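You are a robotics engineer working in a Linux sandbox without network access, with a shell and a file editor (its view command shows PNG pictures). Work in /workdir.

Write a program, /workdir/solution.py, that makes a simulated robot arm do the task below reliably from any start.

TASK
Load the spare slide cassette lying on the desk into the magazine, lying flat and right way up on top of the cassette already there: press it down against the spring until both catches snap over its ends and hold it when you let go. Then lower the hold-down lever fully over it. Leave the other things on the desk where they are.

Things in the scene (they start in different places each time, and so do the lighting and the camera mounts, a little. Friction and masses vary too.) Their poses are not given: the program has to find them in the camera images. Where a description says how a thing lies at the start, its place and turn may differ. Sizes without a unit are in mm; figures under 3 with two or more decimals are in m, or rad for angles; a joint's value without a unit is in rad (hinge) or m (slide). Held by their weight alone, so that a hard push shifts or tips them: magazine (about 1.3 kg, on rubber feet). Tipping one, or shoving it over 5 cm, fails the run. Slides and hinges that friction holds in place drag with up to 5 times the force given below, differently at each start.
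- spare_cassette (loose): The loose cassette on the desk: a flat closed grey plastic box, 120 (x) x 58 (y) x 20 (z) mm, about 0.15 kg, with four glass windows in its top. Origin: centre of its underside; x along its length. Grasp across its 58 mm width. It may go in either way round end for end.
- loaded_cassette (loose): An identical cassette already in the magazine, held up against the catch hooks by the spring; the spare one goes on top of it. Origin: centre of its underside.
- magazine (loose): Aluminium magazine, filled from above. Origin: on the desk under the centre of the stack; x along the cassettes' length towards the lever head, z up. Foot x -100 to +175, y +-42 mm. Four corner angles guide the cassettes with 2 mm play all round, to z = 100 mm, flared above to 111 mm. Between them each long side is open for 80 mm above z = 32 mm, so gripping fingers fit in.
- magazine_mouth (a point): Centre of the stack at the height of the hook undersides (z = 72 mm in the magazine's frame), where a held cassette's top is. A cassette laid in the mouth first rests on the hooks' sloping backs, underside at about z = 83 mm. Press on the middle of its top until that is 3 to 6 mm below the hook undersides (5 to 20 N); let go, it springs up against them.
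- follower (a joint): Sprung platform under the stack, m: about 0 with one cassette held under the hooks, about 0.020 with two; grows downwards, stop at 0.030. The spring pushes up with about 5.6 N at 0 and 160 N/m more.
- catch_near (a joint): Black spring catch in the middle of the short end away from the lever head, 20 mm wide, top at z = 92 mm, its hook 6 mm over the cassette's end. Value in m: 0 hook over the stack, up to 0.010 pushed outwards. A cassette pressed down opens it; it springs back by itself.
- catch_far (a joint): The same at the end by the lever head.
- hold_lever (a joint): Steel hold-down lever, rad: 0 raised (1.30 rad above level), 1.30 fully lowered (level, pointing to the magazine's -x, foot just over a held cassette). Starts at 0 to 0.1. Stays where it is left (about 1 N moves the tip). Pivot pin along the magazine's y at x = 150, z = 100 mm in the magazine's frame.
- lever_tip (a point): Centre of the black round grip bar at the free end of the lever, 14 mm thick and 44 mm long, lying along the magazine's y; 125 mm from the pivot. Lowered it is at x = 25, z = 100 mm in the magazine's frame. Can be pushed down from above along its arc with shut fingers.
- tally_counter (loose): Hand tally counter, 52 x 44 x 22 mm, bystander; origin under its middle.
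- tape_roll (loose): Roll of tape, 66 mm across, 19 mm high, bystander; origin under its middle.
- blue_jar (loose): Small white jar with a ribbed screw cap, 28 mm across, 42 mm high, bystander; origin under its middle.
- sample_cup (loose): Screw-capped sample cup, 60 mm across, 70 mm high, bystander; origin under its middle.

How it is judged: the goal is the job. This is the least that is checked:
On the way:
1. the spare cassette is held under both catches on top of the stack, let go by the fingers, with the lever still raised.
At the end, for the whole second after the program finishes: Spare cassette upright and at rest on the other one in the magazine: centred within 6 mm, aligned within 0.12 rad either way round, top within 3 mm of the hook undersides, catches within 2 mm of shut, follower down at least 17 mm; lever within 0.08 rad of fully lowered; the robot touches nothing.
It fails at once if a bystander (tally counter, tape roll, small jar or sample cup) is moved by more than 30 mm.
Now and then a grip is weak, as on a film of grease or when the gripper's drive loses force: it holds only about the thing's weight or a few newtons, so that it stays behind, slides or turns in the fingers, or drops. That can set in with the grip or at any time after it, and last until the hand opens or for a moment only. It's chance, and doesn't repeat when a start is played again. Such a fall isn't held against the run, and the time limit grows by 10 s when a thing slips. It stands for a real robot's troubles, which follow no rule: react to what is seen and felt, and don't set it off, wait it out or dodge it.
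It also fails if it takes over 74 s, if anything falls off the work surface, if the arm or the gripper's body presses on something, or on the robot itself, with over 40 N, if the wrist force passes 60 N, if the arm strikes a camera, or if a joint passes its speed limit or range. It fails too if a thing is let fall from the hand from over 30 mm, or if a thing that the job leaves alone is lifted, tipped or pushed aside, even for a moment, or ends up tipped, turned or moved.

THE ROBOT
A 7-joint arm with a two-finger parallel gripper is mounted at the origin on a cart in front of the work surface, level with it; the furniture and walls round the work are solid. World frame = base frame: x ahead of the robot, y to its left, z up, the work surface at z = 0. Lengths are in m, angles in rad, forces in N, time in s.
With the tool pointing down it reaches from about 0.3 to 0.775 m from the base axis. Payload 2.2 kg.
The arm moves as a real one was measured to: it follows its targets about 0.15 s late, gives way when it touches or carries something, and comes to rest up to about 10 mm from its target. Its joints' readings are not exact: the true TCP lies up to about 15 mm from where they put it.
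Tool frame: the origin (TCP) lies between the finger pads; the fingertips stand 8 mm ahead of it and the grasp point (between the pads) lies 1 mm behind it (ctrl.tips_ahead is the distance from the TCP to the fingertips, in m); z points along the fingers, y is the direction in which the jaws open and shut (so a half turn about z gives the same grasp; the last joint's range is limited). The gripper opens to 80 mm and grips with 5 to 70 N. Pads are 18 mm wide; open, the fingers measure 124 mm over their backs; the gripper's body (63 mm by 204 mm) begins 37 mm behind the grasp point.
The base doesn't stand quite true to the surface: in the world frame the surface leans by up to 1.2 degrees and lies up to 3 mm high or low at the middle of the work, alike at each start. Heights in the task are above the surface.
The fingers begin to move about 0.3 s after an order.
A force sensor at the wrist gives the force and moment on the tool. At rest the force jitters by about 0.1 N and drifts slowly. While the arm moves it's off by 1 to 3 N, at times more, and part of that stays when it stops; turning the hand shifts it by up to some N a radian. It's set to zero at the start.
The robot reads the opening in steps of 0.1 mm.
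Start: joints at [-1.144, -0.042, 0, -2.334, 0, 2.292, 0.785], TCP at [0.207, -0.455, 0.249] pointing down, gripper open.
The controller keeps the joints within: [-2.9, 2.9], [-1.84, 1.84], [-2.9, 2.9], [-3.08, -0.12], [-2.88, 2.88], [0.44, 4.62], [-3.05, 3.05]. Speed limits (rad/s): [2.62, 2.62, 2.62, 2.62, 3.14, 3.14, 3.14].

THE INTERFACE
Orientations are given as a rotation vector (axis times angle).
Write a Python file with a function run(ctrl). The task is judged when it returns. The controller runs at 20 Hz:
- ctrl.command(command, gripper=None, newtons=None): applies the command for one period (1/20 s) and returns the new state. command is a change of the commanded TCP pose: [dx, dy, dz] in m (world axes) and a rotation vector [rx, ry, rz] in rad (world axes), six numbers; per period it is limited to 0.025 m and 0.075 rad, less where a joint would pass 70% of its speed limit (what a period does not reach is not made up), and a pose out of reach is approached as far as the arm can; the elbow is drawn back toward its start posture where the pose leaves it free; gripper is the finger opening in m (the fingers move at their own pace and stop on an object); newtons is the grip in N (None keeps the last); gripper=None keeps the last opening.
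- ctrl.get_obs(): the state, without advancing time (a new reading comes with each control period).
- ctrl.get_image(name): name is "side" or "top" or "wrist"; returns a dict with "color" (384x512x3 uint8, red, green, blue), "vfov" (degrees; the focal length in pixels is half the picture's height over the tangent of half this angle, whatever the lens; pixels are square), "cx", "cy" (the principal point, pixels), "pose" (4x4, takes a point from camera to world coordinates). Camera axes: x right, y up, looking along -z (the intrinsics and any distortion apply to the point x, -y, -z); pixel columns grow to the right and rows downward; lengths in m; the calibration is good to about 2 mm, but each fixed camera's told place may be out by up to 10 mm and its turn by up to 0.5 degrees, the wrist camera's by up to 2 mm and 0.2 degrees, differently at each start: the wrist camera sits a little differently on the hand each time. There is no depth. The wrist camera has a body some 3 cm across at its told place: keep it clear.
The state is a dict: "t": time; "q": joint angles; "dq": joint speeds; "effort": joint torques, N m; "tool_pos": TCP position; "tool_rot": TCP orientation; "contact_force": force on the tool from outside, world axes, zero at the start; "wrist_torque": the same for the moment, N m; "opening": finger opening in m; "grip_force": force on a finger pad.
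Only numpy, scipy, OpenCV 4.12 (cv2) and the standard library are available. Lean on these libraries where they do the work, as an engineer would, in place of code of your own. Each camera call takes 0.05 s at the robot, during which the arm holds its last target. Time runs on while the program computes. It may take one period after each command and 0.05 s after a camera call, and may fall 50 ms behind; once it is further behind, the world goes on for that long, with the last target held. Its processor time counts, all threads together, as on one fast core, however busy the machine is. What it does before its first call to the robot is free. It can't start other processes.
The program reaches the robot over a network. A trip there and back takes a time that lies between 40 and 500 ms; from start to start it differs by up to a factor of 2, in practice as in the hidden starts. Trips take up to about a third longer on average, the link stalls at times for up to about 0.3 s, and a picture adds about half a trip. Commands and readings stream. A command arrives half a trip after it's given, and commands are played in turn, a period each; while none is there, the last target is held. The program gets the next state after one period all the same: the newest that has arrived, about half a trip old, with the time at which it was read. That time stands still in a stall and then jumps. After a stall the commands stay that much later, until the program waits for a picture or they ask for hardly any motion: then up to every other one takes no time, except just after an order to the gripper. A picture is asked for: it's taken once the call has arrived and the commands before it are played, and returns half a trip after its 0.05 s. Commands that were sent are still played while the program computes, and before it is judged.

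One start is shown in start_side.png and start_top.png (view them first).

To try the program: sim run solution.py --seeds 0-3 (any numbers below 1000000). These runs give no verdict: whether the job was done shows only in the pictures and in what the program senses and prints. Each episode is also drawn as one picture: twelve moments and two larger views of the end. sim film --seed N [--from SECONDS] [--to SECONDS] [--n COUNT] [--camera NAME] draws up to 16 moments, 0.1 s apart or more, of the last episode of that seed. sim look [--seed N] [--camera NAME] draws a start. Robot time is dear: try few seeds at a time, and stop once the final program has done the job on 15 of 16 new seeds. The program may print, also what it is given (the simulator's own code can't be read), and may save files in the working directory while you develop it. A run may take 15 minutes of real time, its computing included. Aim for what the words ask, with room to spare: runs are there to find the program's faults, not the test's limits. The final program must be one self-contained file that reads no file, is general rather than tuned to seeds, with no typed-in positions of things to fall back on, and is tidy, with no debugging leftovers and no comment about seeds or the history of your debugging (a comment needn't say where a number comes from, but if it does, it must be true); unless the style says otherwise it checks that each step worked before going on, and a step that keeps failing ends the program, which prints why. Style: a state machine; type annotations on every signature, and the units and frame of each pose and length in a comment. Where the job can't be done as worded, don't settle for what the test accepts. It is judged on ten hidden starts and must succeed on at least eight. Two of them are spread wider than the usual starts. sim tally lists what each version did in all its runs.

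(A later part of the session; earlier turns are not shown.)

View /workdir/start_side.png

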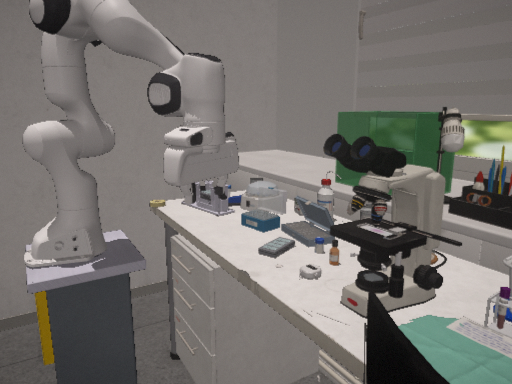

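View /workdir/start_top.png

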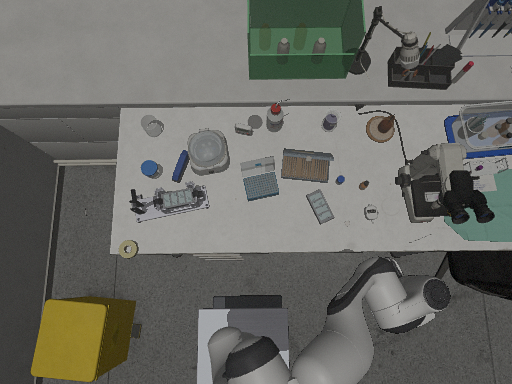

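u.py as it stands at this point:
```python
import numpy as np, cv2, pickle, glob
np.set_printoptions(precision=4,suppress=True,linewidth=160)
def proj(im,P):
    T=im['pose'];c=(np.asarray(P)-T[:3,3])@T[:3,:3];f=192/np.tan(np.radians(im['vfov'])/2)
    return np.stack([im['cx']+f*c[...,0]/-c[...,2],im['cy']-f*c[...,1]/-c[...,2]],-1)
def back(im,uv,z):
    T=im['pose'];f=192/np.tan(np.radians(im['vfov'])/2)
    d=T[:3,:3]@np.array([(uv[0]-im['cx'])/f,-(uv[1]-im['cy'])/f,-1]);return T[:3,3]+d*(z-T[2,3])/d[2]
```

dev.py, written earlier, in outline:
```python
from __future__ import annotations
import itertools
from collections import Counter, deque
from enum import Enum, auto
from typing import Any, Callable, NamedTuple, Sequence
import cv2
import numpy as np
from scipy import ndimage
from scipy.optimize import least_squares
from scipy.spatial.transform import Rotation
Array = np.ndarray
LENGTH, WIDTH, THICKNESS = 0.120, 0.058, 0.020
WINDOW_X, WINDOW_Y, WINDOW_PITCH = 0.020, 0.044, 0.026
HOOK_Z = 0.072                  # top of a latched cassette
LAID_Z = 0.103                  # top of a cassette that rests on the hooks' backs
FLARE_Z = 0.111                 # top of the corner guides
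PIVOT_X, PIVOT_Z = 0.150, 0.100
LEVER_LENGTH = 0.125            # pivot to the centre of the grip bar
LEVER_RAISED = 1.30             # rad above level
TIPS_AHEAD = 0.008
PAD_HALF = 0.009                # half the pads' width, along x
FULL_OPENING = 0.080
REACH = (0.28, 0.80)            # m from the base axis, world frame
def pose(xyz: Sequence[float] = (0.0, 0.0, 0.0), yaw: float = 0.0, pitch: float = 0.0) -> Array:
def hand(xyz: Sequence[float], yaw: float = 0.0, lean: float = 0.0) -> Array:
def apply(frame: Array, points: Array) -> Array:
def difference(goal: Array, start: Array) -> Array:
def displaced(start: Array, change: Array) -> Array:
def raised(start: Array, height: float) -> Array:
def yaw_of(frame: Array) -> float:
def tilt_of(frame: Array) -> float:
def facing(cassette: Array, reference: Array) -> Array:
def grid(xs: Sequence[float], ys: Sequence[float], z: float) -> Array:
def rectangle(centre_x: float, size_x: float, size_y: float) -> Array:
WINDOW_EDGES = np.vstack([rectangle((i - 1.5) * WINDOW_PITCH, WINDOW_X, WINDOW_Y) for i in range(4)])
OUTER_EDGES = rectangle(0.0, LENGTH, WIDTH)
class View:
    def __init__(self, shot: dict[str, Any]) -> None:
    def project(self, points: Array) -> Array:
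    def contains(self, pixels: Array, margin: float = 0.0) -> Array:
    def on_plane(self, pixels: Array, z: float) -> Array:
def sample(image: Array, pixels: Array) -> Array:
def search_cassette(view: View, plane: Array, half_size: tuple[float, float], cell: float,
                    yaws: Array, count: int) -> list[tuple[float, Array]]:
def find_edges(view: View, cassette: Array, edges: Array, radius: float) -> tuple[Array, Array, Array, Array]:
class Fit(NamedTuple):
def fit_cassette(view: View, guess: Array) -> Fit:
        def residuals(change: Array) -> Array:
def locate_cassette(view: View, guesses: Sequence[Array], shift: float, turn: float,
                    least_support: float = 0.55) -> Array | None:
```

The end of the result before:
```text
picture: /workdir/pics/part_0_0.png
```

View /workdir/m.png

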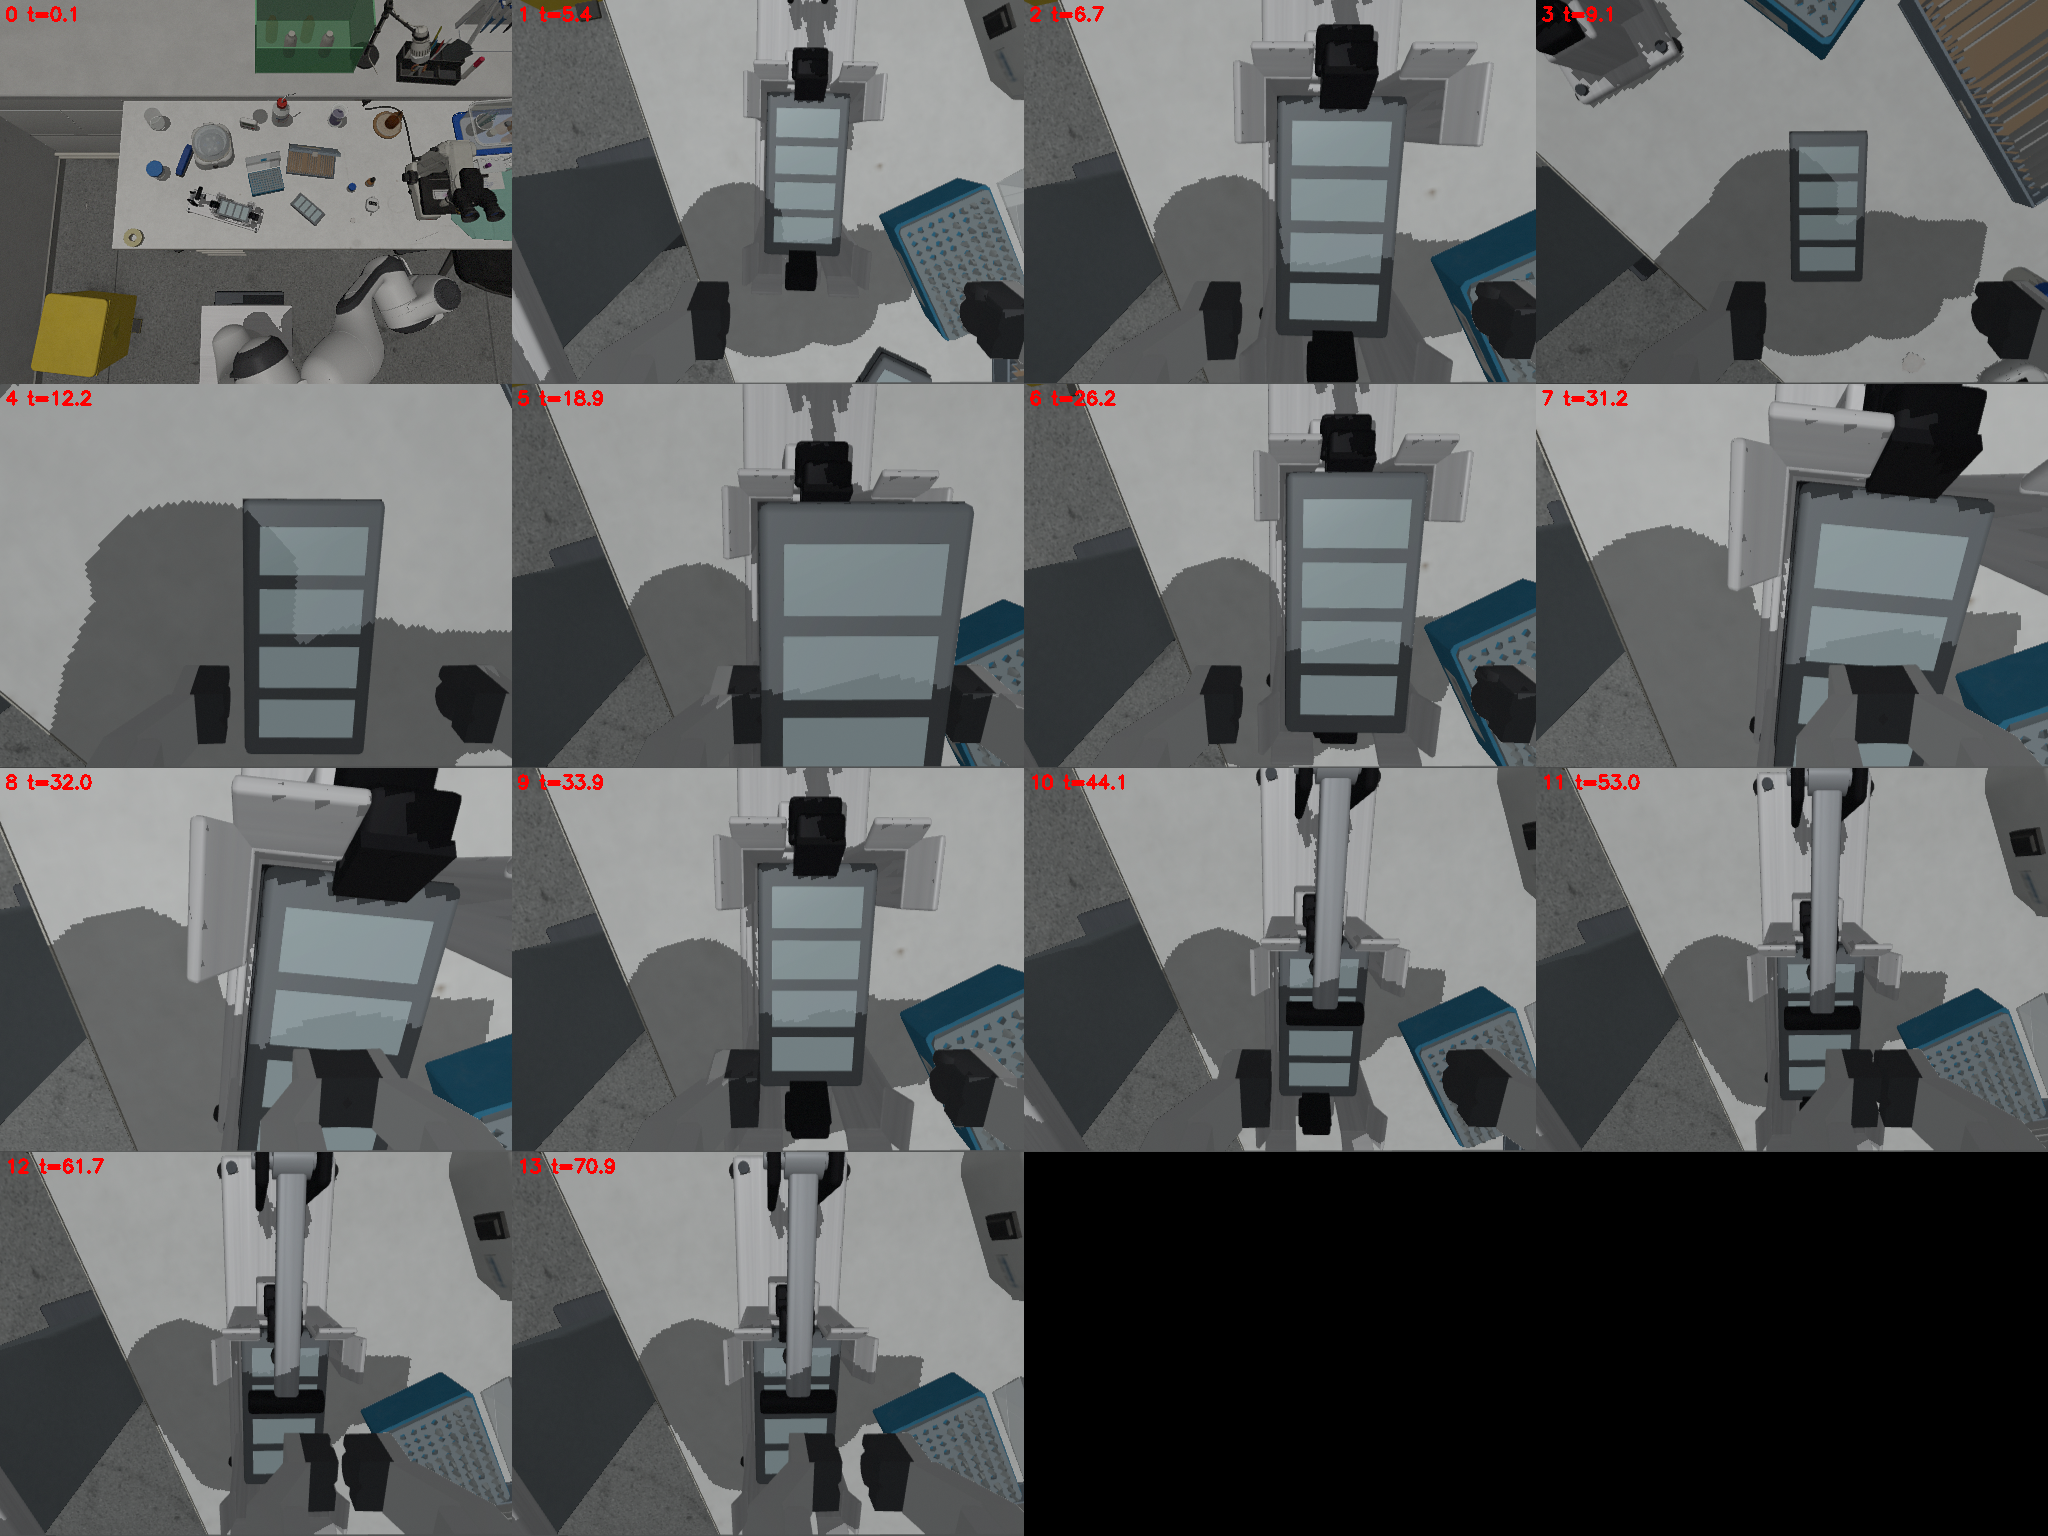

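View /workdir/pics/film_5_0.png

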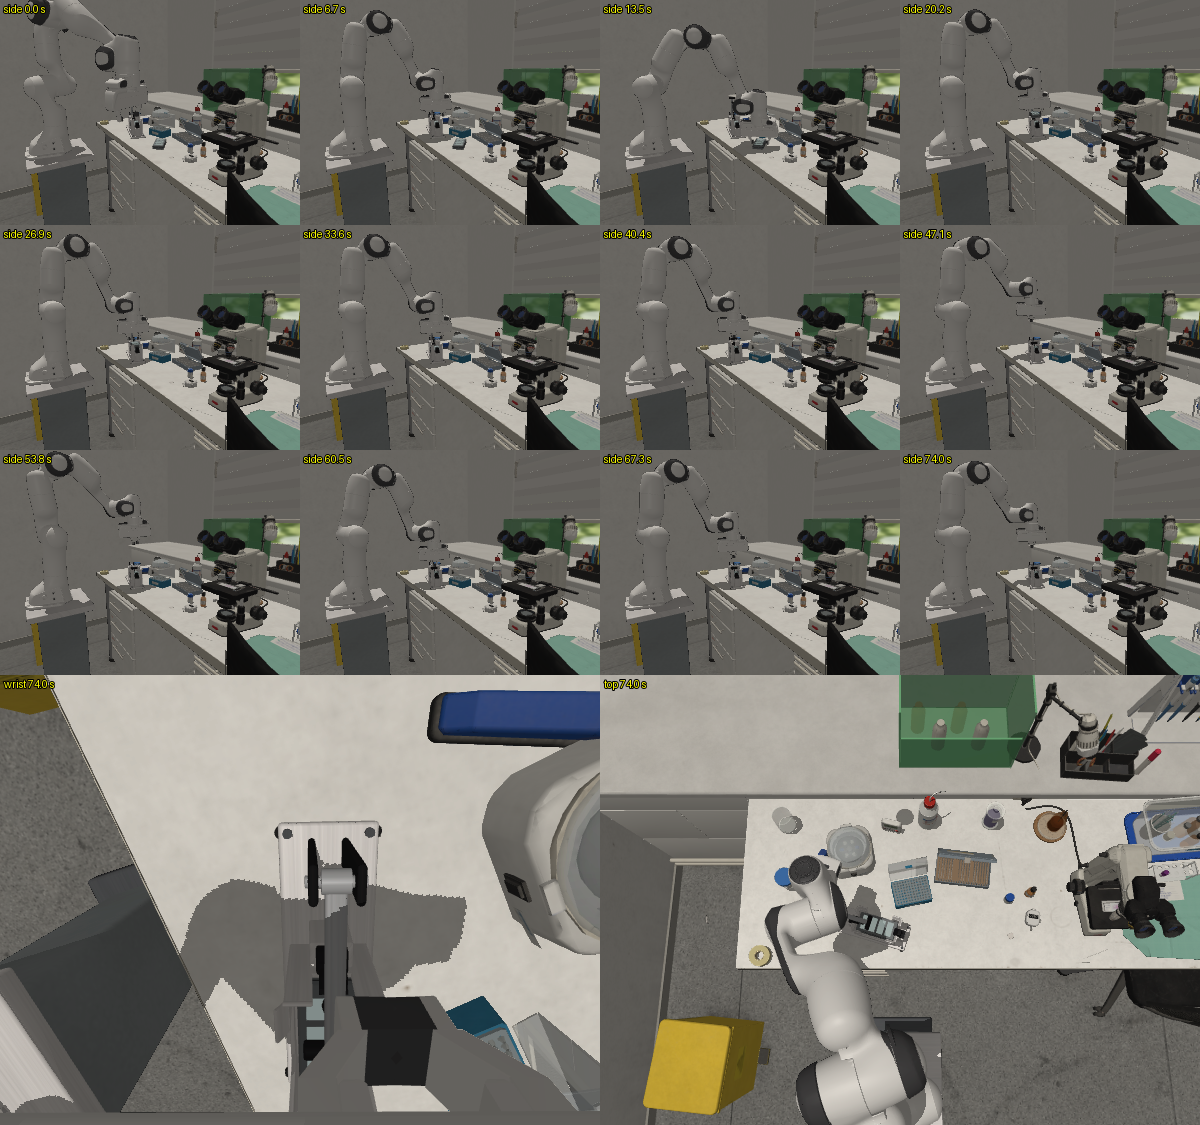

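```bash
cd /workdir; (for s in $(seq 48 167); do f=$(sim look --seed $s --camera top | awk '{print $2}'); mv $f looks/top_$s.png; done) ; cat > t2.py <<'E'
from u import *
import dev as S
ims,log=pickle.load(open('d/run_221992273.pkl','rb'))
M=S.locate_cassette(S.View(ims[2]),[S.pose((.481,.04,.077),1.289)],.02,.1)@S.pose((0,0,-.072))
out=[]
for k in (10,12):
    v=S.View(ims[k]);L=S.locate_cassette(v,[M@S.pose((0,0,.072))],.01,.05,.3);print(np.linalg.inv(M)@L,S.fit_cassette(v,L)[1:])
    M2=L@S.pose((0,0,-.072));print(S.lever_angle(v,M),S.lever_angle(v,M2))
    im=cv2.resize(ims[k]['color'][...,::-1],None,fx=5,fy=5,interpolation=cv2.INTER_CUBIC);im=cv2.convertScaleAbs(im,alpha=1.6)
    for MM,c in((M,(0,0,255)),(M2,(0,255,0))):
      for p in v.project(S.apply(MM,S.bar_centre(0)+S.grid([-.007,.007],[-.022,-.015,.015,.022],0).reshape(-1,3))): cv2.circle(im,tuple(np.rint(p*5+2).astype(int)),2,c,-1)
    out.append(im[800:1600,1100:1900])
cv2.imwrite('m.png',np.hstack(out))
from scipy.spatial.transform import Rotation as R
P=log[0][2]['tool_pos'].copy()
for c,k,o in log:
    P+=c[:3]
    if 9<o['t']<12.3 or 16.8<o['t']<21: print('%.2f'%o['t'],(P*1e3).round(1),(o['tool_pos']*1e3).round(1),o['tool_rot'].round(3),np.abs(o['dq']).max().round(3))
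E
python3 t2.py
```

View /workdir/m.png

```text
[[ 1.      0.0048  0.0003 -0.0072]
 [-0.0048  1.     -0.003   0.0004]
 [-0.0004  0.003   1.      0.0725]
 [ 0.      0.      0.      1.    ]] (np.float64(0.8181818181818182), np.float64(0.8181818181818182))
0.059999999999999915 0.00999999999999994
[[ 1.      0.0039 -0.0056 -0.0071]
 [-0.004   1.     -0.0063  0.0005]
 [ 0.0056  0.0063  1.      0.0728]
 [ 0.      0.      0.      1.    ]] (np.float64(0.6193181818181818), np.float64(0.6193181818181818))
0.06999999999999992 0.00999999999999994
9.18 [ 496.2 -224.2  169.2] [ 495.1 -225.4  169.3] [-2.848 -1.271 -0.144] 0.035
9.24 [ 496.1 -224.4  166. ] [ 495.1 -225.5  169.4] [-2.848 -1.27  -0.144] 0.02
9.29 [ 496.  -224.8  161.1] [ 495.1 -225.6  169.4] [-2.848 -1.27  -0.144] 0.01
9.34 [ 495.9 -225.2  154.6] [ 495.  -225.5  169.4] [-2.847 -1.269 -0.144] 0.019
9.39 [ 495.8 -225.7  147.1] [ 494.9 -225.4  169.3] [-2.847 -1.269 -0.144] 0.031
9.44 [ 495.7 -226.3  138.6] [ 494.8 -225.2  168.5] [-2.846 -1.269 -0.143] 0.048
9.45 [ 495.6 -226.8  129.6] [ 494.7 -225.2  168.2] [-2.845 -1.269 -0.142] 0.057
9.53 [ 495.5 -227.4  120.2] [ 493.3 -224.7  163.3] [-2.84  -1.265 -0.133] 0.167
9.58 [ 495.3 -228.1  110.9] [ 491.8 -224.2  157.8] [-2.835 -1.26  -0.123] 0.245
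9.63 [ 495.2 -228.6  101.9] [ 490.8 -224.1  151. ] [-2.832 -1.256 -0.115] 0.294
9.68 [ 495.1 -229.2   93.4] [ 490.2 -224.3  143.8] [-2.832 -1.253 -0.109] 0.321
9.74 [ 495.  -229.7   85.8] [ 490.  -224.7  134.6] [-2.833 -1.252 -0.105] 0.362
9.79 [ 494.9 -230.1   79.4] [ 489.9 -225.1  126. ] [-2.835 -1.254 -0.102] 0.408
9.82 [ 494.8 -230.4   74.5] [ 489.8 -225.4  119.9] [-2.836 -1.255 -0.101] 0.43
9.88 [ 494.8 -230.7   71.3] [ 489.5 -225.8  110.4] [-2.837 -1.258 -0.099] 0.446
9.94 [ 494.7 -230.7   70.2] [ 488.9 -226.4   97.8] [-2.839 -1.262 -0.096] 0.442
9.99 [ 494.7 -230.8   70.1] [ 488.4 -226.8   89. ] [-2.841 -1.265 -0.095] 0.413
10.04 [ 494.7 -230.8   69.7] [ 487.9 -227.2   81.3] [-2.843 -1.268 -0.094] 0.359
10.08 [ 494.6 -230.8   69.2] [ 487.6 -227.4   76. ] [-2.844 -1.27  -0.094] 0.295
10.13 [ 494.6 -230.8   68.6] [ 487.6 -227.8   71.4] [-2.846 -1.272 -0.094] 0.199
10.18 [ 494.6 -230.8   67.9] [ 488.1 -228.2   68.8] [-2.847 -1.273 -0.096] 0.104
10.24 [ 494.6 -230.8   67.3] [ 489.  -228.5   68. ] [-2.849 -1.274 -0.099] 0.052
10.28 [ 494.6 -230.8   66.8] [ 489.5 -228.7   68.2] [-2.849 -1.274 -0.101] 0.049
10.33 [ 494.5 -230.9   66.4] [ 490.5 -229.1   68.9] [-2.85  -1.273 -0.104] 0.046
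10.39 [ 494.5 -230.9   66.3] [ 491.  -229.2   69.2] [-2.85  -1.273 -0.106] 0.046
10.43 [ 494.5 -230.9   66.3] [ 491.1 -229.2   69.2] [-2.85  -1.272 -0.107] 0.047
10.48 [ 494.5 -230.9   66.3] [ 491.1 -229.1   69.2] [-2.849 -1.272 -0.108] 0.046
10.54 [ 494.5 -230.9   66.3] [ 491.1 -229.    69.1] [-2.849 -1.271 -0.109] 0.045
10.58 [ 494.5 -230.9   66.3] [ 491.2 -229.    69.1] [-2.849 -1.27  -0.11 ] 0.043
10.64 [ 494.5 -230.9   66.3] [ 491.2 -228.9   69.1] [-2.848 -1.269 -0.111] 0.041
10.69 [ 494.5 -230.9   66.3] [ 491.2 -228.8   69.1] [-2.848 -1.269 -0.112] 0.04
10.73 [ 494.5 -230.9   66.3] [ 491.2 -228.8   69.1] [-2.848 -1.268 -0.113] 0.037
10.78 [ 494.8 -231.1   66. ] [ 491.2 -228.7   69. ] [-2.847 -1.268 -0.114] 0.037
10.84 [ 495.1 -231.4   65.7] [ 491.3 -228.7   69. ] [-2.847 -1.267 -0.115] 0.036
10.89 [ 495.3 -231.6   65.4] [ 491.4 -228.6   69.1] [-2.847 -1.267 -0.116] 0.036
10.93 [ 495.6 -231.9   65.1] [ 491.4 -228.6   69.1] [-2.847 -1.266 -0.116] 0.034
10.99 [ 495.9 -232.2   64.9] [ 491.5 -228.6   69. ] [-2.847 -1.266 -0.118] 0.037
11.03 [ 496.1 -232.4   64.6] [ 491.7 -228.6   69. ] [-2.847 -1.266 -0.119] 0.041
11.07 [ 496.3 -232.7   64.3] [ 491.9 -228.7   68.9] [-2.848 -1.265 -0.121] 0.045
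11.13 [ 496.5 -233.    64. ] [ 492.2 -228.9   68.7] [-2.849 -1.265 -0.124] 0.055
11.18 [ 496.7 -233.2   63.7] [ 492.4 -229.1   68.4] [-2.85  -1.265 -0.126] 0.06
11.24 [ 496.9 -233.4   63.5] [ 492.7 -229.4   67.9] [-2.852 -1.266 -0.128] 0.061
11.29 [ 497.  -233.6   63.4] [ 492.9 -229.6   67.5] [-2.852 -1.267 -0.131] 0.062
11.34 [ 497.1 -233.8   63.2] [ 493.2 -229.8   67.2] [-2.853 -1.268 -0.133] 0.058
11.39 [ 497.2 -233.9   63.1] [ 493.3 -230.1   66.8] [-2.854 -1.27  -0.135] 0.054
11.43 [ 497.2 -234.    63.1] [ 493.5 -230.2   66.5] [-2.854 -1.271 -0.136] 0.05
11.48 [ 497.3 -234.1   63. ] [ 493.7 -230.4   66.3] [-2.855 -1.273 -0.138] 0.044
11.54 [ 497.3 -234.2   63. ] [ 493.9 -230.6   66. ] [-2.855 -1.275 -0.139] 0.036
11.58 [ 497.3 -234.3   63. ] [ 494.  -230.8   65.9] [-2.855 -1.276 -0.139] 0.035
11.64 [ 497.3 -234.3   63. ] [ 494.1 -231.    65.8] [-2.855 -1.279 -0.14 ] 0.036
11.69 [ 497.3 -234.4   63.1] [ 494.2 -231.1   65.7] [-2.855 -1.281 -0.14 ] 0.038
11.74 [ 497.3 -234.4   63.1] [ 494.2 -231.2   65.7] [-2.855 -1.283 -0.14 ] 0.038
11.78 [ 497.2 -234.4   63.2] [ 494.3 -231.3   65.7] [-2.854 -1.285 -0.14 ] 0.037
11.84 [ 497.2 -234.4   63.2] [ 494.3 -231.4   65.7] [-2.854 -1.288 -0.139] 0.037
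11.89 [ 497.2 -234.4   63.2] [ 494.3 -231.5   65.8] [-2.854 -1.29  -0.139] 0.036
11.93 [ 497.1 -234.4   63.3] [ 494.3 -231.5   65.7] [-2.853 -1.292 -0.139] 0.034
11.99 [ 497.1 -234.4   63.3] [ 494.3 -231.6   65.8] [-2.852 -1.294 -0.138] 0.031
12.03 [ 497.1 -234.3   63.4] [ 494.3 -231.6   65.8] [-2.852 -1.295 -0.138] 0.03
16.85 [483.5  40.7 136.9] [486.8  11.5 132.2] [-2.506 -1.796 -0.125] 0.265
16.90 [483.5  41.6 136.9] [486.1  20.3 131.9] [-2.492 -1.813 -0.124] 0.264
16.94 [483.5  41.6 136.9] [485.6  27.  131.8] [-2.482 -1.827 -0.123] 0.252
17.00 [483.5  41.6 136.9] [485.   34.8 131.7] [-2.47  -1.843 -0.123] 0.218
17.05 [483.5  41.6 136.9] [484.6  39.8 131.6] [-2.463 -1.853 -0.122] 0.168
17.09 [483.5  41.6 136.9] [484.4  42.6 131.6] [-2.458 -1.86  -0.122] 0.111
17.13 [483.5  41.6 136.9] [484.2  44.3 131.6] [-2.455 -1.864 -0.122] 0.056
17.19 [483.5  41.6 136.9] [484.2  45.  131.5] [-2.453 -1.866 -0.122] 0.002
17.24 [483.5  41.6 136.9] [484.2  44.5 131.5] [-2.454 -1.865 -0.122] 0.029
17.30 [483.3  41.3 137.5] [484.3  43.5 131.5] [-2.456 -1.863 -0.122] 0.044
17.35 [483.1  41.2 138.1] [484.3  42.6 131.4] [-2.458 -1.861 -0.121] 0.052
17.39 [482.9  41.2 138.7] [484.4  42.1 131.4] [-2.459 -1.86  -0.121] 0.056
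17.45 [482.6  41.2 139.3] [484.4  41.8 131.3] [-2.46  -1.86  -0.121] 0.058
17.50 [482.4  41.3 139.9] [484.4  41.8 131.3] [-2.46 -1.86 -0.12] 0.069
17.55 [482.2  41.3 140.5] [484.5  41.9 131.3] [-2.46  -1.861 -0.121] 0.078
17.60 [482.   41.3 141.1] [484.6  42.1 131.5] [-2.461 -1.863 -0.122] 0.082
17.65 [481.8  41.4 141.7] [484.7  42.2 131.8] [-2.461 -1.865 -0.123] 0.084
17.69 [481.5  41.4 142.3] [484.7  42.3 132.2] [-2.461 -1.867 -0.123] 0.083
17.75 [481.3  41.4 142.8] [484.6  42.3 132.8] [-2.462 -1.871 -0.125] 0.082
17.80 [481.   41.4 143.3] [484.4  42.3 133.5] [-2.462 -1.874 -0.126] 0.079
17.85 [480.8  41.4 143.7] [484.2  42.3 134.1] [-2.463 -1.877 -0.127] 0.079
17.89 [480.6  41.4 144. ] [484.   42.3 134.7] [-2.464 -1.879 -0.128] 0.079
17.94 [480.4  41.4 144.3] [483.7  42.3 135.4] [-2.465 -1.882 -0.128] 0.076
18.00 [480.3  41.4 144.5] [483.3  42.3 136.2] [-2.467 -1.884 -0.129] 0.074
18.05 [480.2  41.4 144.6] [483.   42.2 136.7] [-2.468 -1.885 -0.13 ] 0.072
18.08 [480.1  41.4 144.7] [482.8  42.2 137.1] [-2.469 -1.886 -0.13 ] 0.071
18.14 [480.   41.4 144.7] [482.5  42.2 137.6] [-2.471 -1.886 -0.13 ] 0.069
18.19 [480.   41.4 144.7] [482.2  42.2 137.9] [-2.473 -1.887 -0.131] 0.067
18.25 [480.   41.4 144.7] [481.9  42.1 138.2] [-2.474 -1.887 -0.131] 0.064
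18.30 [480.1  41.4 144.6] [481.7  42.1 138.4] [-2.476 -1.886 -0.131] 0.061
18.35 [480.1  41.4 144.5] [481.6  42.1 138.6] [-2.477 -1.886 -0.131] 0.058
18.38 [480.2  41.5 144.4] [481.5  42.1 138.6] [-2.477 -1.886 -0.131] 0.057
18.38 [480.2  41.5 144.3] [481.5  42.1 138.6] [-2.477 -1.886 -0.131] 0.057
18.50 [480.2  41.5 144.3] [481.4  42.  138.6] [-2.479 -1.885 -0.131] 0.052
18.55 [480.3  41.5 144.2] [481.3  41.9 138.5] [-2.48  -1.884 -0.131] 0.05
18.60 [480.4  41.6 144.1] [481.3  41.8 138.5] [-2.48  -1.884 -0.13 ] 0.041
18.63 [480.5  41.6 144. ] [481.3  41.8 138.5] [-2.481 -1.884 -0.13 ] 0.038
18.69 [480.6  41.7 143.8] [481.3  41.8 138.4] [-2.481 -1.884 -0.13 ] 0.04
19.00 [480.6  41.7 143.4] [481.3  41.5 138.3] [-2.482 -1.885 -0.128] 0.03
19.06 [480.3  41.7 142.9] [481.3  41.5 138.3] [-2.482 -1.885 -0.128] 0.019
19.11 [479.9  41.7 142.1] [481.3  41.5 138.3] [-2.482 -1.885 -0.128] 0.013
19.15 [479.4  41.8 141.3] [481.3  41.5 138.3] [-2.482 -1.885 -0.128] 0.013
19.19 [478.9  41.8 140.5] [481.3  41.5 138.3] [-2.482 -1.885 -0.128] 0.018
19.26 [478.4  41.8 139.7] [481.1  41.4 138.1] [-2.482 -1.885 -0.127] 0.028
19.31 [478.   41.8 139. ] [480.7  41.3 137.8] [-2.482 -1.885 -0.126] 0.033
19.35 [477.7  41.8 138.4] [480.2  41.2 137.4] [-2.482 -1.885 -0.125] 0.038
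19.40 [477.6  41.8 138.2] [479.5  41.2 136.8] [-2.482 -1.884 -0.124] 0.043
19.46 [477.6  41.8 138.2] [478.6  41.1 136.1] [-2.483 -1.884 -0.123] 0.049
19.51 [477.6  41.8 138.2] [477.9  41.1 135.4] [-2.484 -1.884 -0.123] 0.043
19.56 [477.6  41.8 138.2] [477.4  41.1 135. ] [-2.484 -1.883 -0.122] 0.041
19.61 [477.6  41.8 138.2] [477.   41.1 134.6] [-2.484 -1.884 -0.122] 0.039
19.66 [477.6  41.8 138.2] [476.9  41.1 134.5] [-2.485 -1.884 -0.122] 0.036
19.71 [477.6  41.8 138.2] [477.   41.1 134.5] [-2.485 -1.884 -0.122] 0.036
19.76 [477.6  41.8 138.2] [477.   41.  134.5] [-2.485 -1.884 -0.123] 0.034
19.80 [477.8  41.9 138. ] [477.   41.  134.5] [-2.485 -1.884 -0.123] 0.031
19.86 [478.   42.  137.9] [477.1  40.9 134.5] [-2.485 -1.884 -0.122] 0.032
19.91 [478.2  42.2 137.8] [477.1  40.9 134.5] [-2.486 -1.885 -0.122] 0.031
19.96 [478.4  42.3 137.7] [477.1  40.9 134.5] [-2.486 -1.885 -0.122] 0.03
19.99 [478.5  42.4 137.6] [477.1  40.9 134.5] [-2.486 -1.885 -0.122] 0.028
20.06 [478.7  42.6 137.5] [477.2  40.9 134.5] [-2.486 -1.885 -0.123] 0.028
20.11 [478.9  42.7 137.4] [477.3  41.  134.6] [-2.486 -1.886 -0.123] 0.027
20.14 [479.   42.8 137.2] [477.3  41.  134.6] [-2.486 -1.886 -0.123] 0.027
20.21 [479.2  42.9 137.1] [477.4  41.  134.6] [-2.487 -1.886 -0.124] 0.025
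20.26 [479.3  43.1 137. ] [477.5  41.1 134.7] [-2.487 -1.886 -0.124] 0.024
20.31 [479.4  43.2 136.9] [477.6  41.1 134.7] [-2.487 -1.887 -0.125] 0.023
20.36 [479.6  43.3 136.7] [477.6  41.1 134.7] [-2.487 -1.887 -0.125] 0.022
20.41 [479.7  43.4 136.6] [477.7  41.1 134.7] [-2.488 -1.887 -0.125] 0.022
20.46 [479.8  43.5 136.5] [477.8  41.2 134.8] [-2.488 -1.887 -0.125] 0.02
20.51 [479.9  43.6 136.3] [477.8  41.2 134.8] [-2.488 -1.886 -0.126] 0.02
20.56 [480.   43.7 136.2] [477.8  41.3 134.8] [-2.489 -1.885 -0.126] 0.028
20.61 [480.1  43.8 136.1] [477.9  41.4 134.8] [-2.49  -1.883 -0.127] 0.033
20.66 [480.2  43.9 135.9] [477.9  41.5 134.8] [-2.49  -1.881 -0.128] 0.036
20.70 [480.3  44.  135.8] [477.9  41.6 134.8] [-2.491 -1.88  -0.128] 0.038
20.75 [480.4  44.1 135.6] [477.9  41.7 134.8] [-2.492 -1.878 -0.129] 0.038
20.80 [480.5  44.1 135.5] [477.9  41.9 134.8] [-2.493 -1.876 -0.13 ] 0.038
20.86 [480.6  44.1 135.3] [477.9  42.  134.8] [-2.494 -1.873 -0.131] 0.035
20.90 [480.7  44.2 135.2] [477.9  42.1 134.8] [-2.494 -1.872 -0.131] 0.03
20.94 [480.8  44.2 135. ] [477.9  42.1 134.8] [-2.495 -1.87  -0.132] 0.03
20.99 [480.9  44.2 134.9] [477.9  42.2 134.8] [-2.495 -1.868 -0.132] 0.026
```

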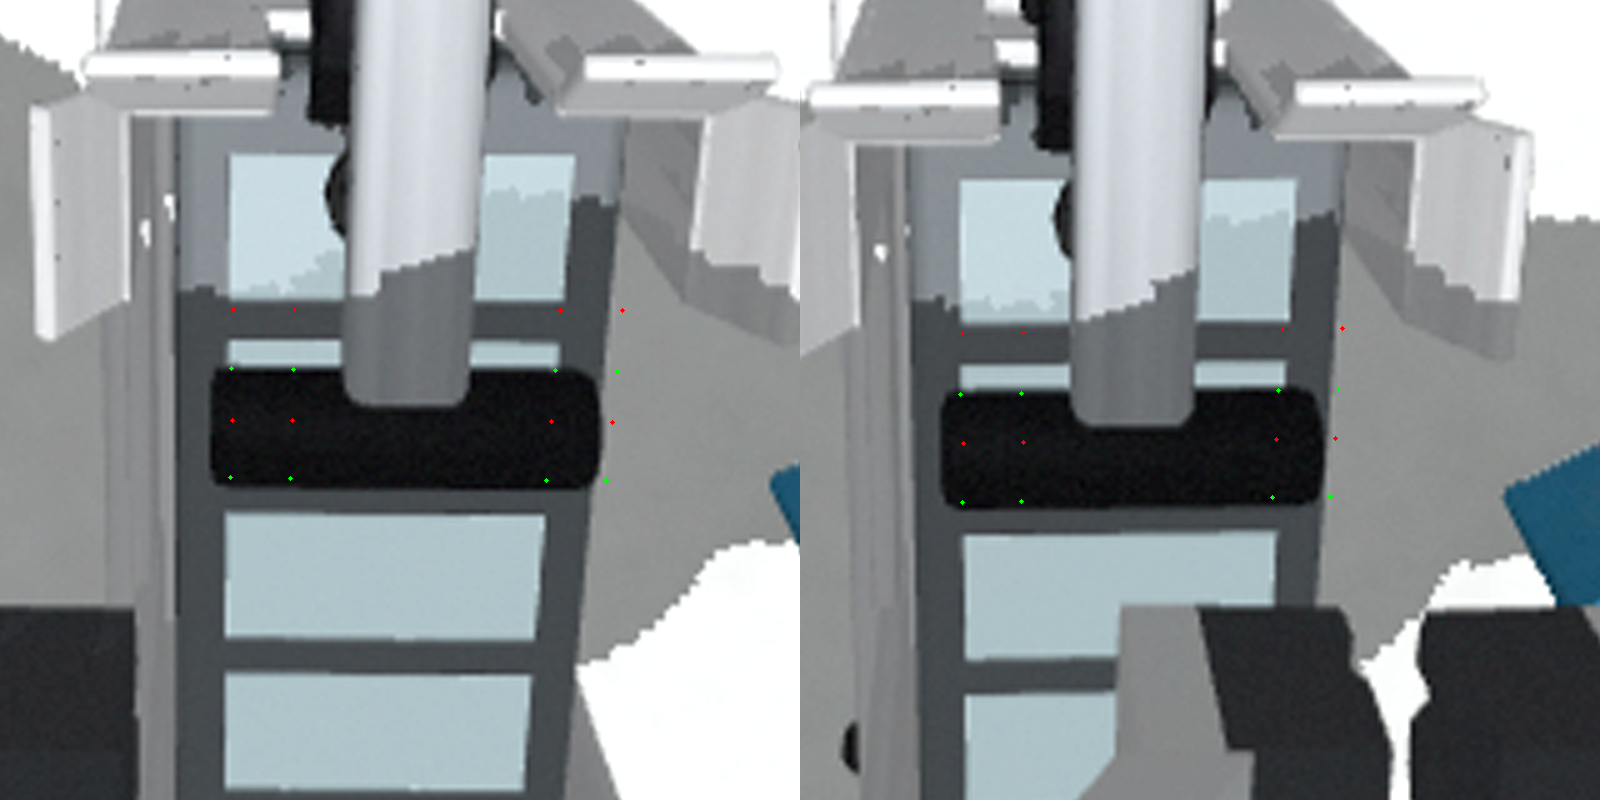

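```bash
cd /workdir; cat > t3.py <<'E'
from u import *
import dev as S,sys
ims,log=pickle.load(open(sys.argv[1],'rb'))
m=S.search_magazine(S.View(ims[0]))[0][1]
M=S.locate_cassette(S.View(ims[2]),[m@S.pose((0,0,.072))],.03,.15)@S.pose((0,0,-.072));I=np.linalg.inv(M)
P=log[0][2]['tool_pos'].copy()
for i,(c,k,o) in enumerate(log):
    P+=c[:3]
    if float(sys.argv[2])<o['t']<float(sys.argv[3]) and (i%2==0 or k): print('%.2f'%o['t'],(S.apply(I,P)*1e3).round(1),(S.apply(I,o['tool_pos'])*1e3).round(1),(I[:3,:3]@o['contact_force']).round(1),'%.4f %.1f'%(o['opening'],o['grip_force']),k or '')
E
python3 t3.py d/run_221992273.pkl 35.5 42.5;python3 t3.py d/run_221992273.pkl 26 33
```

```text
35.54 [144.9  -0.1 254.8] [120.3   7.4 257.1] [-1.3  0.1  1. ] 0.0004 0.0 
35.64 [144.9  -0.1 254.8] [138.2   5.8 255.4] [ 0.   0.1 -0.2] 0.0004 0.0 
35.73 [144.9  -0.1 254.8] [145.8   3.7 253.7] [ 0.1  0.8 -0. ] 0.0004 0.0 
35.83 [144.6  -0.9 255.1] [146.8   1.7 252.7] [-0.6  0.5 -0.2] 0.0004 0.0 
35.94 [144.2  -1.2 255.6] [145.5   0.6 253. ] [-1.6  0.5  0.3] 0.0004 0.0 
36.03 [144.2  -1.3 249.9] [145.1   0.3 253.2] [-1.4  0.5  0.4] 0.0004 0.0 
36.14 [144.3  -1.3 244. ] [144.7   0.3 253.4] [-1.4  0.9  0.1] 0.0004 0.0 
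36.24 [144.4  -1.3 238.1] [144.3   0.2 254.2] [-1.6  0.6  0.1] 0.0004 0.0 
36.34 [144.6  -1.3 232.2] [143.8   0.4 253.4] [-2.   0.6  0.6] 0.0004 0.0 
36.44 [144.9  -1.5 229.2] [143.5   1.  249.1] [-1.7  0.9  0.3] 0.0004 0.0 
36.53 [145.2  -1.8 229.2] [143.    1.8 242.9] [-1.6 -1.2  0. ] 0.0004 0.0 
36.64 [145.7  -2.2 229.2] [142.2   2.9 235.4] [-1.8  0.1 -0.7] 0.0004 0.0 
36.74 [143.9  -2.8 228.8] [141.7   3.7 229.9] [-1.3  0.9 -0.7] 0.0004 0.0 
36.84 [139.2  -3.5 227.8] [142.1   3.3 228.2] [-1.7  0.4 -0. ] 0.0004 0.0 
36.94 [134.4  -4.1 226.9] [142.8   2.4 229.1] [-1.1  0.   0.2] 0.0004 0.0 
37.04 [129.7  -4.6 225.5] [142.9   1.8 229.6] [-1.6  0.4  0.1] 0.0004 0.0 
37.13 [125.1  -4.9 224.2] [140.8   0.3 229.5] [-1.6  0.7  0. ] 0.0004 0.0 
37.23 [120.5  -4.8 222.5] [136.7  -2.3 228.2] [-1.5  0.3  0.6] 0.0004 0.0 
37.34 [115.9  -4.2 221. ] [132.1  -4.3 225.3] [-0.9  0.2  1. ] 0.0004 0.0 
37.44 [111.2  -3.2 219.7] [128.3  -5.4 222.2] [-1.7  0.4 -0.4] 0.0004 0.0 
37.54 [106.5  -2.1 218.4] [124.6  -6.5 219.2] [-2.2  0.  -0.4] 0.0004 0.0 
37.64 [101.6  -0.7 217.3] [121.4  -6.7 217.7] [0.1 1.8 1.5] 0.0004 1.1 
37.74 [ 96.8   0.6 216. ] [118.5  -6.1 217.1] [ 1.3 -0.1  0.2] 0.0004 1.1 
37.84 [ 92.    1.8 214.6] [114.3  -5.8 215.5] [ 1.1 -0.1  0.3] 0.0004 1.1 
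37.92 [ 87.2   3.  213.1] [110.1  -5.4 213.9] [ 0.7 -1.1 -0.4] 0.0004 1.0 
38.04 [ 82.7   4.  211.1] [104.3  -4.5 212.1] [ 1.3 -0.4 -0.2] 0.0004 1.0 
38.14 [ 78.3   4.9 208.9] [ 99.5  -3.2 211.1] [ 1.6 -0.1 -0. ] 0.0004 1.0 
38.23 [ 74.3   5.5 206.1] [ 95.1  -2.  209.9] [ 1.7 -1.6 -1.4] 0.0004 1.7 
38.33 [ 70.4   5.9 203.2] [ 91.2  -1.3 207.9] [ 3.1 -2.8 -1.8] 0.0004 1.8 
38.43 [ 66.7   6.1 200.1] [ 86.7  -0.8 204.9] [ 2.2 -2.6 -2.2] 0.0004 2.0 
38.54 [ 63.2   6.2 196.7] [ 82.6  -0.1 201.8] [ 3.2 -2.2 -2.5] 0.0004 2.3 
38.63 [ 59.8   6.3 193.2] [ 79.4   0.4 199.3] [ 4.  -1.7 -3.5] 0.0004 2.5 
38.74 [ 56.7   6.2 189.5] [ 75.7   1.2 196.3] [ 5.  -2.1 -3.2] 0.0004 2.8 
38.81 [ 53.6   5.9 185.8] [ 73.5   1.6 194.5] [ 4.6 -2.4 -3.1] 0.0004 2.7 
38.93 [ 50.7   5.7 181.9] [ 69.    2.1 191.4] [ 4.7 -2.8 -2.7] 0.0004 2.7 
39.04 [ 48.3   5.3 177.7] [ 65.    2.5 188.7] [ 4.8 -2.6 -2.9] 0.0004 2.7 
39.14 [ 46.1   4.8 173.4] [ 61.6   2.9 186.2] [ 4.8 -2.3 -2.7] 0.0004 2.8 
39.24 [ 44.3   4.2 168.8] [ 58.5   3.5 183.7] [ 4.8 -1.8 -2.5] 0.0004 2.7 
39.34 [ 42.7   3.5 164.2] [ 55.6   3.9 181. ] [ 5.1 -2.2 -1.7] 0.0004 2.7 
39.44 [ 41.4   2.7 159.5] [ 53.1   4.  177.8] [ 4.2 -2.3 -1. ] 0.0004 2.6 
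39.54 [ 40.4   2.  154.7] [ 50.8   3.5 174. ] [ 3.4 -2.9 -1.4] 0.0004 2.3 
39.64 [ 39.3   1.3 150. ] [ 48.4   3.  169.7] [ 3.7 -2.6 -0.3] 0.0004 2.0 
39.74 [ 38.7   0.7 145.1] [ 46.1   2.9 165.2] [ 1.4 -1.6  0.2] 0.0004 1.8 
39.84 [ 38.    0.1 140.3] [ 44.1   2.9 160.9] [ 0.8 -0.9  1.1] 0.0004 1.5 
39.94 [ 37.5  -0.4 135.4] [ 42.2   2.9 156.5] [ 0.4 -1.1  1.2] 0.0004 1.4 
40.04 [ 38.2  -1.  135.3] [ 40.6   2.8 152. ] [-0.4  0.6  1.7] 0.0004 1.2 
40.13 [ 39.   -1.5 135.1] [ 39.1   2.8 147.7] [-1.2  0.5  1.9] 0.0004 1.2 
40.23 [ 39.9  -2.1 134.9] [ 37.7   2.8 142.9] [-2.2  1.1  2.3] 0.0004 1.1 
40.34 [ 40.4  -2.6 132.4] [ 37.    2.7 138.9] [-2.9  0.8  2. ] 0.0004 0.9 
40.44 [ 40.9  -3.2 129.9] [ 37.    2.5 137.9] [-2.8  1.4  2.1] 0.0004 0.9 
40.54 [ 41.3  -3.6 127.4] [ 37.3   2.  138. ] [-1.5  0.8  1. ] 0.0004 0.2 
40.64 [ 41.6  -4.  125. ] [ 37.5   1.6 137.4] [-2.4  1.6  2.6] 0.0004 0.9 
40.74 [ 41.9  -4.3 122.5] [ 37.8   1.3 135.9] [-2.7  1.5  2.8] 0.0004 0.9 
40.83 [ 42.2  -4.5 120. ] [ 38.1   0.8 133.8] [-2.7  1.9  2.6] 0.0004 1.0 
40.93 [ 42.1  -4.7 117.5] [ 38.4   0.5 131. ] [-2.7  1.5  2.3] 0.0004 1.0 
41.04 [ 42.   -4.8 115. ] [ 38.7   0.1 127.9] [-3.   1.6  2.6] 0.0004 1.0 
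41.13 [ 41.9  -4.8 112.5] [ 38.8  -0.1 125.5] [-2.8  1.8  2.5] 0.0004 1.0 
41.24 [ 41.7  -4.7 109.9] [ 38.9  -0.2 122.8] [-3.2  1.   2.4] 0.0004 1.0 
41.34 [ 41.5  -4.6 107.4] [ 39.   -0.3 120.4] [-3.   1.1  2.2] 0.0004 1.0 
41.44 [ 41.3  -4.6 107.4] [ 39.1  -0.4 117.9] [-3.4  0.8  1.5] 0.0004 1.0 
41.53 [ 41.1  -4.5 107.4] [ 39.1  -0.3 115.7] [-3.7  0.8  2.4] 0.0004 1.0 
41.64 [ 40.8  -4.4 107.4] [ 39.2  -0.3 113. ] [-3.7  0.8  2.3] 0.0004 1.0 
41.74 [ 40.4  -4.1 110.1] [ 39.2  -0.4 112. ] [-4.7  4.   9.3] 0.0004 4.8 
41.84 [ 40.   -3.9 117.8] [ 39.2  -0.4 112. ] [-4.6  4.1  8.4] 0.0004 4.1 
41.93 [ 39.4  -3.7 129.1] [ 39.2  -0.4 112. ] [-4.6  4.1  8.6] 0.0004 4.1 
42.03 [ 38.7  -3.5 142.3] [ 39.2  -0.5 112.1] [-4.5  3.9  7.8] 0.0004 3.8 
42.14 [ 38.   -3.3 156. ] [ 39.4  -0.9 112.6] [-1.6  0.8 -0.5] 0.0004 0.0 
42.23 [ 37.3  -3.2 168.5] [ 40.7  -3.8 115.9] [-0.9 -0.1  0. ] 0.0004 0.0 
42.34 [ 36.8  -3.  178.3] [ 42.3  -7.8 125.9] [-1.6 -0.7 -0.6] 0.0004 0.0 
42.44 [ 36.5  -2.9 183.8] [ 42.5  -9.4 139.9] [-2.   0.9  0.4] 0.0004 0.0 
26.23 [-13.8   9.2 147.1] [-13.8   4.5 142.3] [-1.5  0.4  0.1] 0.0800 0.0 {'gripper': 0.0, 'newtons': 20.0}
26.27 [-13.4   8.9 146.4] [-13.8   4.5 142.3] [-1.5  0.4  0.1] 0.0800 0.0 
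26.38 [-11.    8.4 142.8] [-13.8   4.5 142.3] [-1.6  0.6 -0.1] 0.0800 0.0 
26.48 [ -7.7   7.9 137.9] [-13.5   4.6 142.3] [-2.   0.3  0.1] 0.0800 0.0 
26.58 [ -4.7   7.4 133.4] [-11.2   5.6 142.3] [-2.3  0.1  0.3] 0.0796 0.0 
26.68 [ -3.3   7.  131.3] [ -7.8   7.4 141.3] [-1.   0.8  0.8] 0.0723 0.0 
26.78 [ -3.3   7.  131.3] [ -4.5  10.4 137.7] [-2.1  1.1 -0.1] 0.0626 0.0 
26.88 [ -3.3   7.  131.3] [ -2.3  12.  133.8] [-0.7  1.4 -0.4] 0.0526 0.0 
26.92 [ -3.3   7.  131.3] [ -2.1  12.  132.9] [-0.5  0.9 -0.5] 0.0493 0.0 
26.92 [ -3.3   7.  131.3] [ -2.1  12.  132.9] [-0.5  0.9 -0.5] 0.0493 0.0 
27.18 [ -3.2   6.1 130.7] [ -4.1   9.1 132.1] [-1.6  0.3  0.1] 0.0227 0.0 
27.28 [ -2.7   4.3 129.4] [ -3.9   9.1 132.2] [-1.3  0.3 -0.2] 0.0127 0.0 
27.38 [ -2.4   2.4 128.1] [ -3.6   9.2 132.2] [-1.3  0.4 -0.1] 0.0036 0.0 
27.48 [ -2.1   0.6 126.9] [ -3.6   9.2 132.2] [-1.2  0.6 -0. ] 0.0005 0.0 
27.58 [ -1.7  -1.2 125.6] [ -3.7   8.7 132.2] [-1.2  0.5  0.2] 0.0004 0.0 
27.68 [ -1.4  -2.9 124.4] [ -3.6   7.5 131.7] [-1.7  0.7 -0.5] 0.0004 0.0 
27.78 [ -1.1  -4.3 123.2] [ -3.3   6.  130.6] [-1.   0.8  0.3] 0.0004 0.0 
27.88 [ -0.9  -5.4 122.4] [ -2.9   4.3 129.1] [-1.6  0.4 -0.1] 0.0004 0.0 
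27.98 [ -0.7  -6.2 121.8] [ -2.6   2.5 127.6] [-1.7  0.4 -0.1] 0.0004 0.0 
28.08 [ -0.6  -6.6 121.5] [ -2.3   0.8 126.3] [-1.4 -0.1  0.2] 0.0004 0.0 
28.18 [ -0.6  -6.7 121.5] [ -2.   -0.6 125.1] [-1.4  0.6 -0.2] 0.0004 0.0 
28.27 [ -0.6  -6.5 121.7] [ -1.8  -1.6 124.3] [-1.5  0.8 -0.2] 0.0004 0.0 
28.38 [ -0.6  -6.1 122.1] [ -1.7  -2.4 123.6] [-1.3  0.1  0.3] 0.0004 0.0 
28.42 [ -0.7  -5.6 122.5] [ -1.6  -2.6 123.4] [-1.5  0.8  0.4] 0.0004 0.0 
28.42 [ -0.7  -5.6 122.5] [ -1.6  -2.6 123.4] [-1.5  0.8  0.4] 0.0004 0.0 
28.68 [ -0.7  -5.6 122.5] [ -1.6  -2.9 123.2] [-1.5  0.3  0.2] 0.0004 0.0 
28.78 [ -0.7  -5.6 122.5] [ -1.6  -2.9 123.2] [-1.4  0.4  0.2] 0.0004 0.0 
28.88 [ -0.7  -5.6 121. ] [ -1.6  -2.9 123.2] [-1.4  0.4 -0. ] 0.0004 0.0 
28.98 [ -0.8  -5.1 118.1] [ -1.6  -2.9 123.2] [-1.3  0.3  0.1] 0.0004 0.0 
29.08 [ -0.8  -4.5 115.1] [ -1.6  -2.9 123.2] [-1.4  0.4  0.2] 0.0004 0.0 
29.18 [ -0.9  -3.9 112.1] [ -1.7  -2.9 123.2] [-1.4  0.5  0.1] 0.0004 0.0 
29.28 [ -1.   -3.3 109.2] [ -1.7  -2.9 123.1] [-1.7  0.5  0.2] 0.0004 0.0 
29.37 [ -1.   -2.7 106.2] [ -1.9  -2.5 122.3] [-1.7  0.3  0.7] 0.0004 0.0 
29.48 [ -1.1  -2.3 103.3] [ -2.3  -1.5 119.3] [-1.   0.4  0. ] 0.0004 0.0 
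29.58 [ -1.   -2.  100.3] [ -2.3  -1.2 116. ] [-1.2  1.   0.1] 0.0004 0.0 
29.68 [-0.9 -1.7 97.3] [ -2.3  -0.9 112.6] [-1.4  0.7 -0.5] 0.0004 0.0 
29.78 [-0.9 -1.6 94.4] [ -2.3  -0.7 109.4] [-0.8  1.2  2.9] 0.0004 1.3 
29.88 [-0.8 -1.4 91.4] [ -2.1  -0.9 107.9] [-1.4  0.5  3.1] 0.0004 1.6 
29.98 [-0.8 -1.2 88.4] [ -1.9  -0.9 106.6] [-1.   0.1  3.5] 0.0004 1.7 
30.07 [-0.8 -1.1 85.5] [ -1.9  -0.7 104.8] [-1.6  0.1  4.2] 0.0004 1.9 
30.15 [-0.9 -0.9 82.5] [ -1.8  -0.6 103. ] [-1.8  1.1  5.7] 0.0004 2.7 
30.15 [-0.9 -0.9 79.6] [ -1.8  -0.6 103. ] [-1.8  1.1  5.7] 0.0004 2.7 
30.38 [-0.9 -0.9 76.6] [-1.6 -0.1 95.4] [-1.  -0.2  3.3] 0.0004 1.8 
30.48 [-1.  -0.8 73.6] [-1.6 -0.1 92.3] [-1.5  0.2  4.2] 0.0004 2.1 
30.58 [-1.1 -0.8 72.1] [-1.5 -0.  89.8] [-1.9 -0.3  4.4] 0.0004 2.3 
30.68 [-1.2 -0.8 72.1] [-1.5  0.  87.5] [-1.6  0.3  5.4] 0.0004 2.4 
30.78 [-1.3 -0.8 72.1] [-1.5  0.1 85.1] [-0.5  0.2  5.4] 0.0004 2.6 
31.26 [-1.4 -0.8 70.8] [-1.5  0.3 79.7] [-0.9 -0.4  5.7] 0.0004 2.8 
31.34 [-1.5 -0.9 68.1] [-1.5  0.3 79.7] [-0.9 -0.3  5.8] 0.0004 2.8 
31.46 [-1.6 -1.  66.8] [-1.5  0.4 79.6] [-0.5 -0.7  6.4] 0.0004 3.0 
31.54 [-1.7 -1.1 66.8] [-1.6  0.4 79. ] [-0.1 -1.1  5. ] 0.0004 1.8 
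31.66 [-1.7 -1.2 66.8] [-1.8  0.7 76.5] [-0.2 -0.8  5.4] 0.0004 2.7 
32.09 [-1.8 -1.3 67.3] [-1.7  0.6 74.6] [-0.8  0.2  5.6] 0.0004 2.8 
32.18 [-1.8 -1.2 70.4] [-1.7  0.6 74.6] [-0.8  0.2  5.8] 0.0004 2.8 
32.29 [-1.8 -1.1 75.5] [-1.7  0.5 74.7] [-1.   0.9  5.7] 0.0004 2.8 
32.38 [-1.8 -1.  81.3] [-1.7  0.5 74.7] [-1.4  1.9  5.5] 0.0004 2.8 
32.48 [-1.8 -1.  86.8] [-1.6  0.1 75. ] [-1.5  2.5  5.8] 0.0004 2.7 
32.59 [-1.9 -0.9 91. ] [-1.3 -1.4 77.3] [-2.8  4.7  4.6] 0.0004 2.1 
32.69 [-1.9 -0.9 92.7] [-1.1 -2.1 80.9] [-0.9  0.5  0.8] 0.0004 0.0 
32.74 [-1.9 -0.9 92.7] [-0.9 -3.  82.8] [-0.8  0.   0.7] 0.0004 0.0 {'gripper': 0.06, 'newtons': 40.0}
32.79 [-2.2 -0.8 94.1] [-0.9 -3.6 84.6] [-1.8  0.5  1. ] 0.0004 0.0 
32.88 [ -4.   -0.8 102.7] [-0.9 -4.1 87. ] [-1.8  0.   0.1] 0.0004 0.0 
32.99 [ -6.9  -0.7 115.6] [-1.  -4.3 88.6] [-1.6  0.6 -0.3] 0.0004 0.0
```

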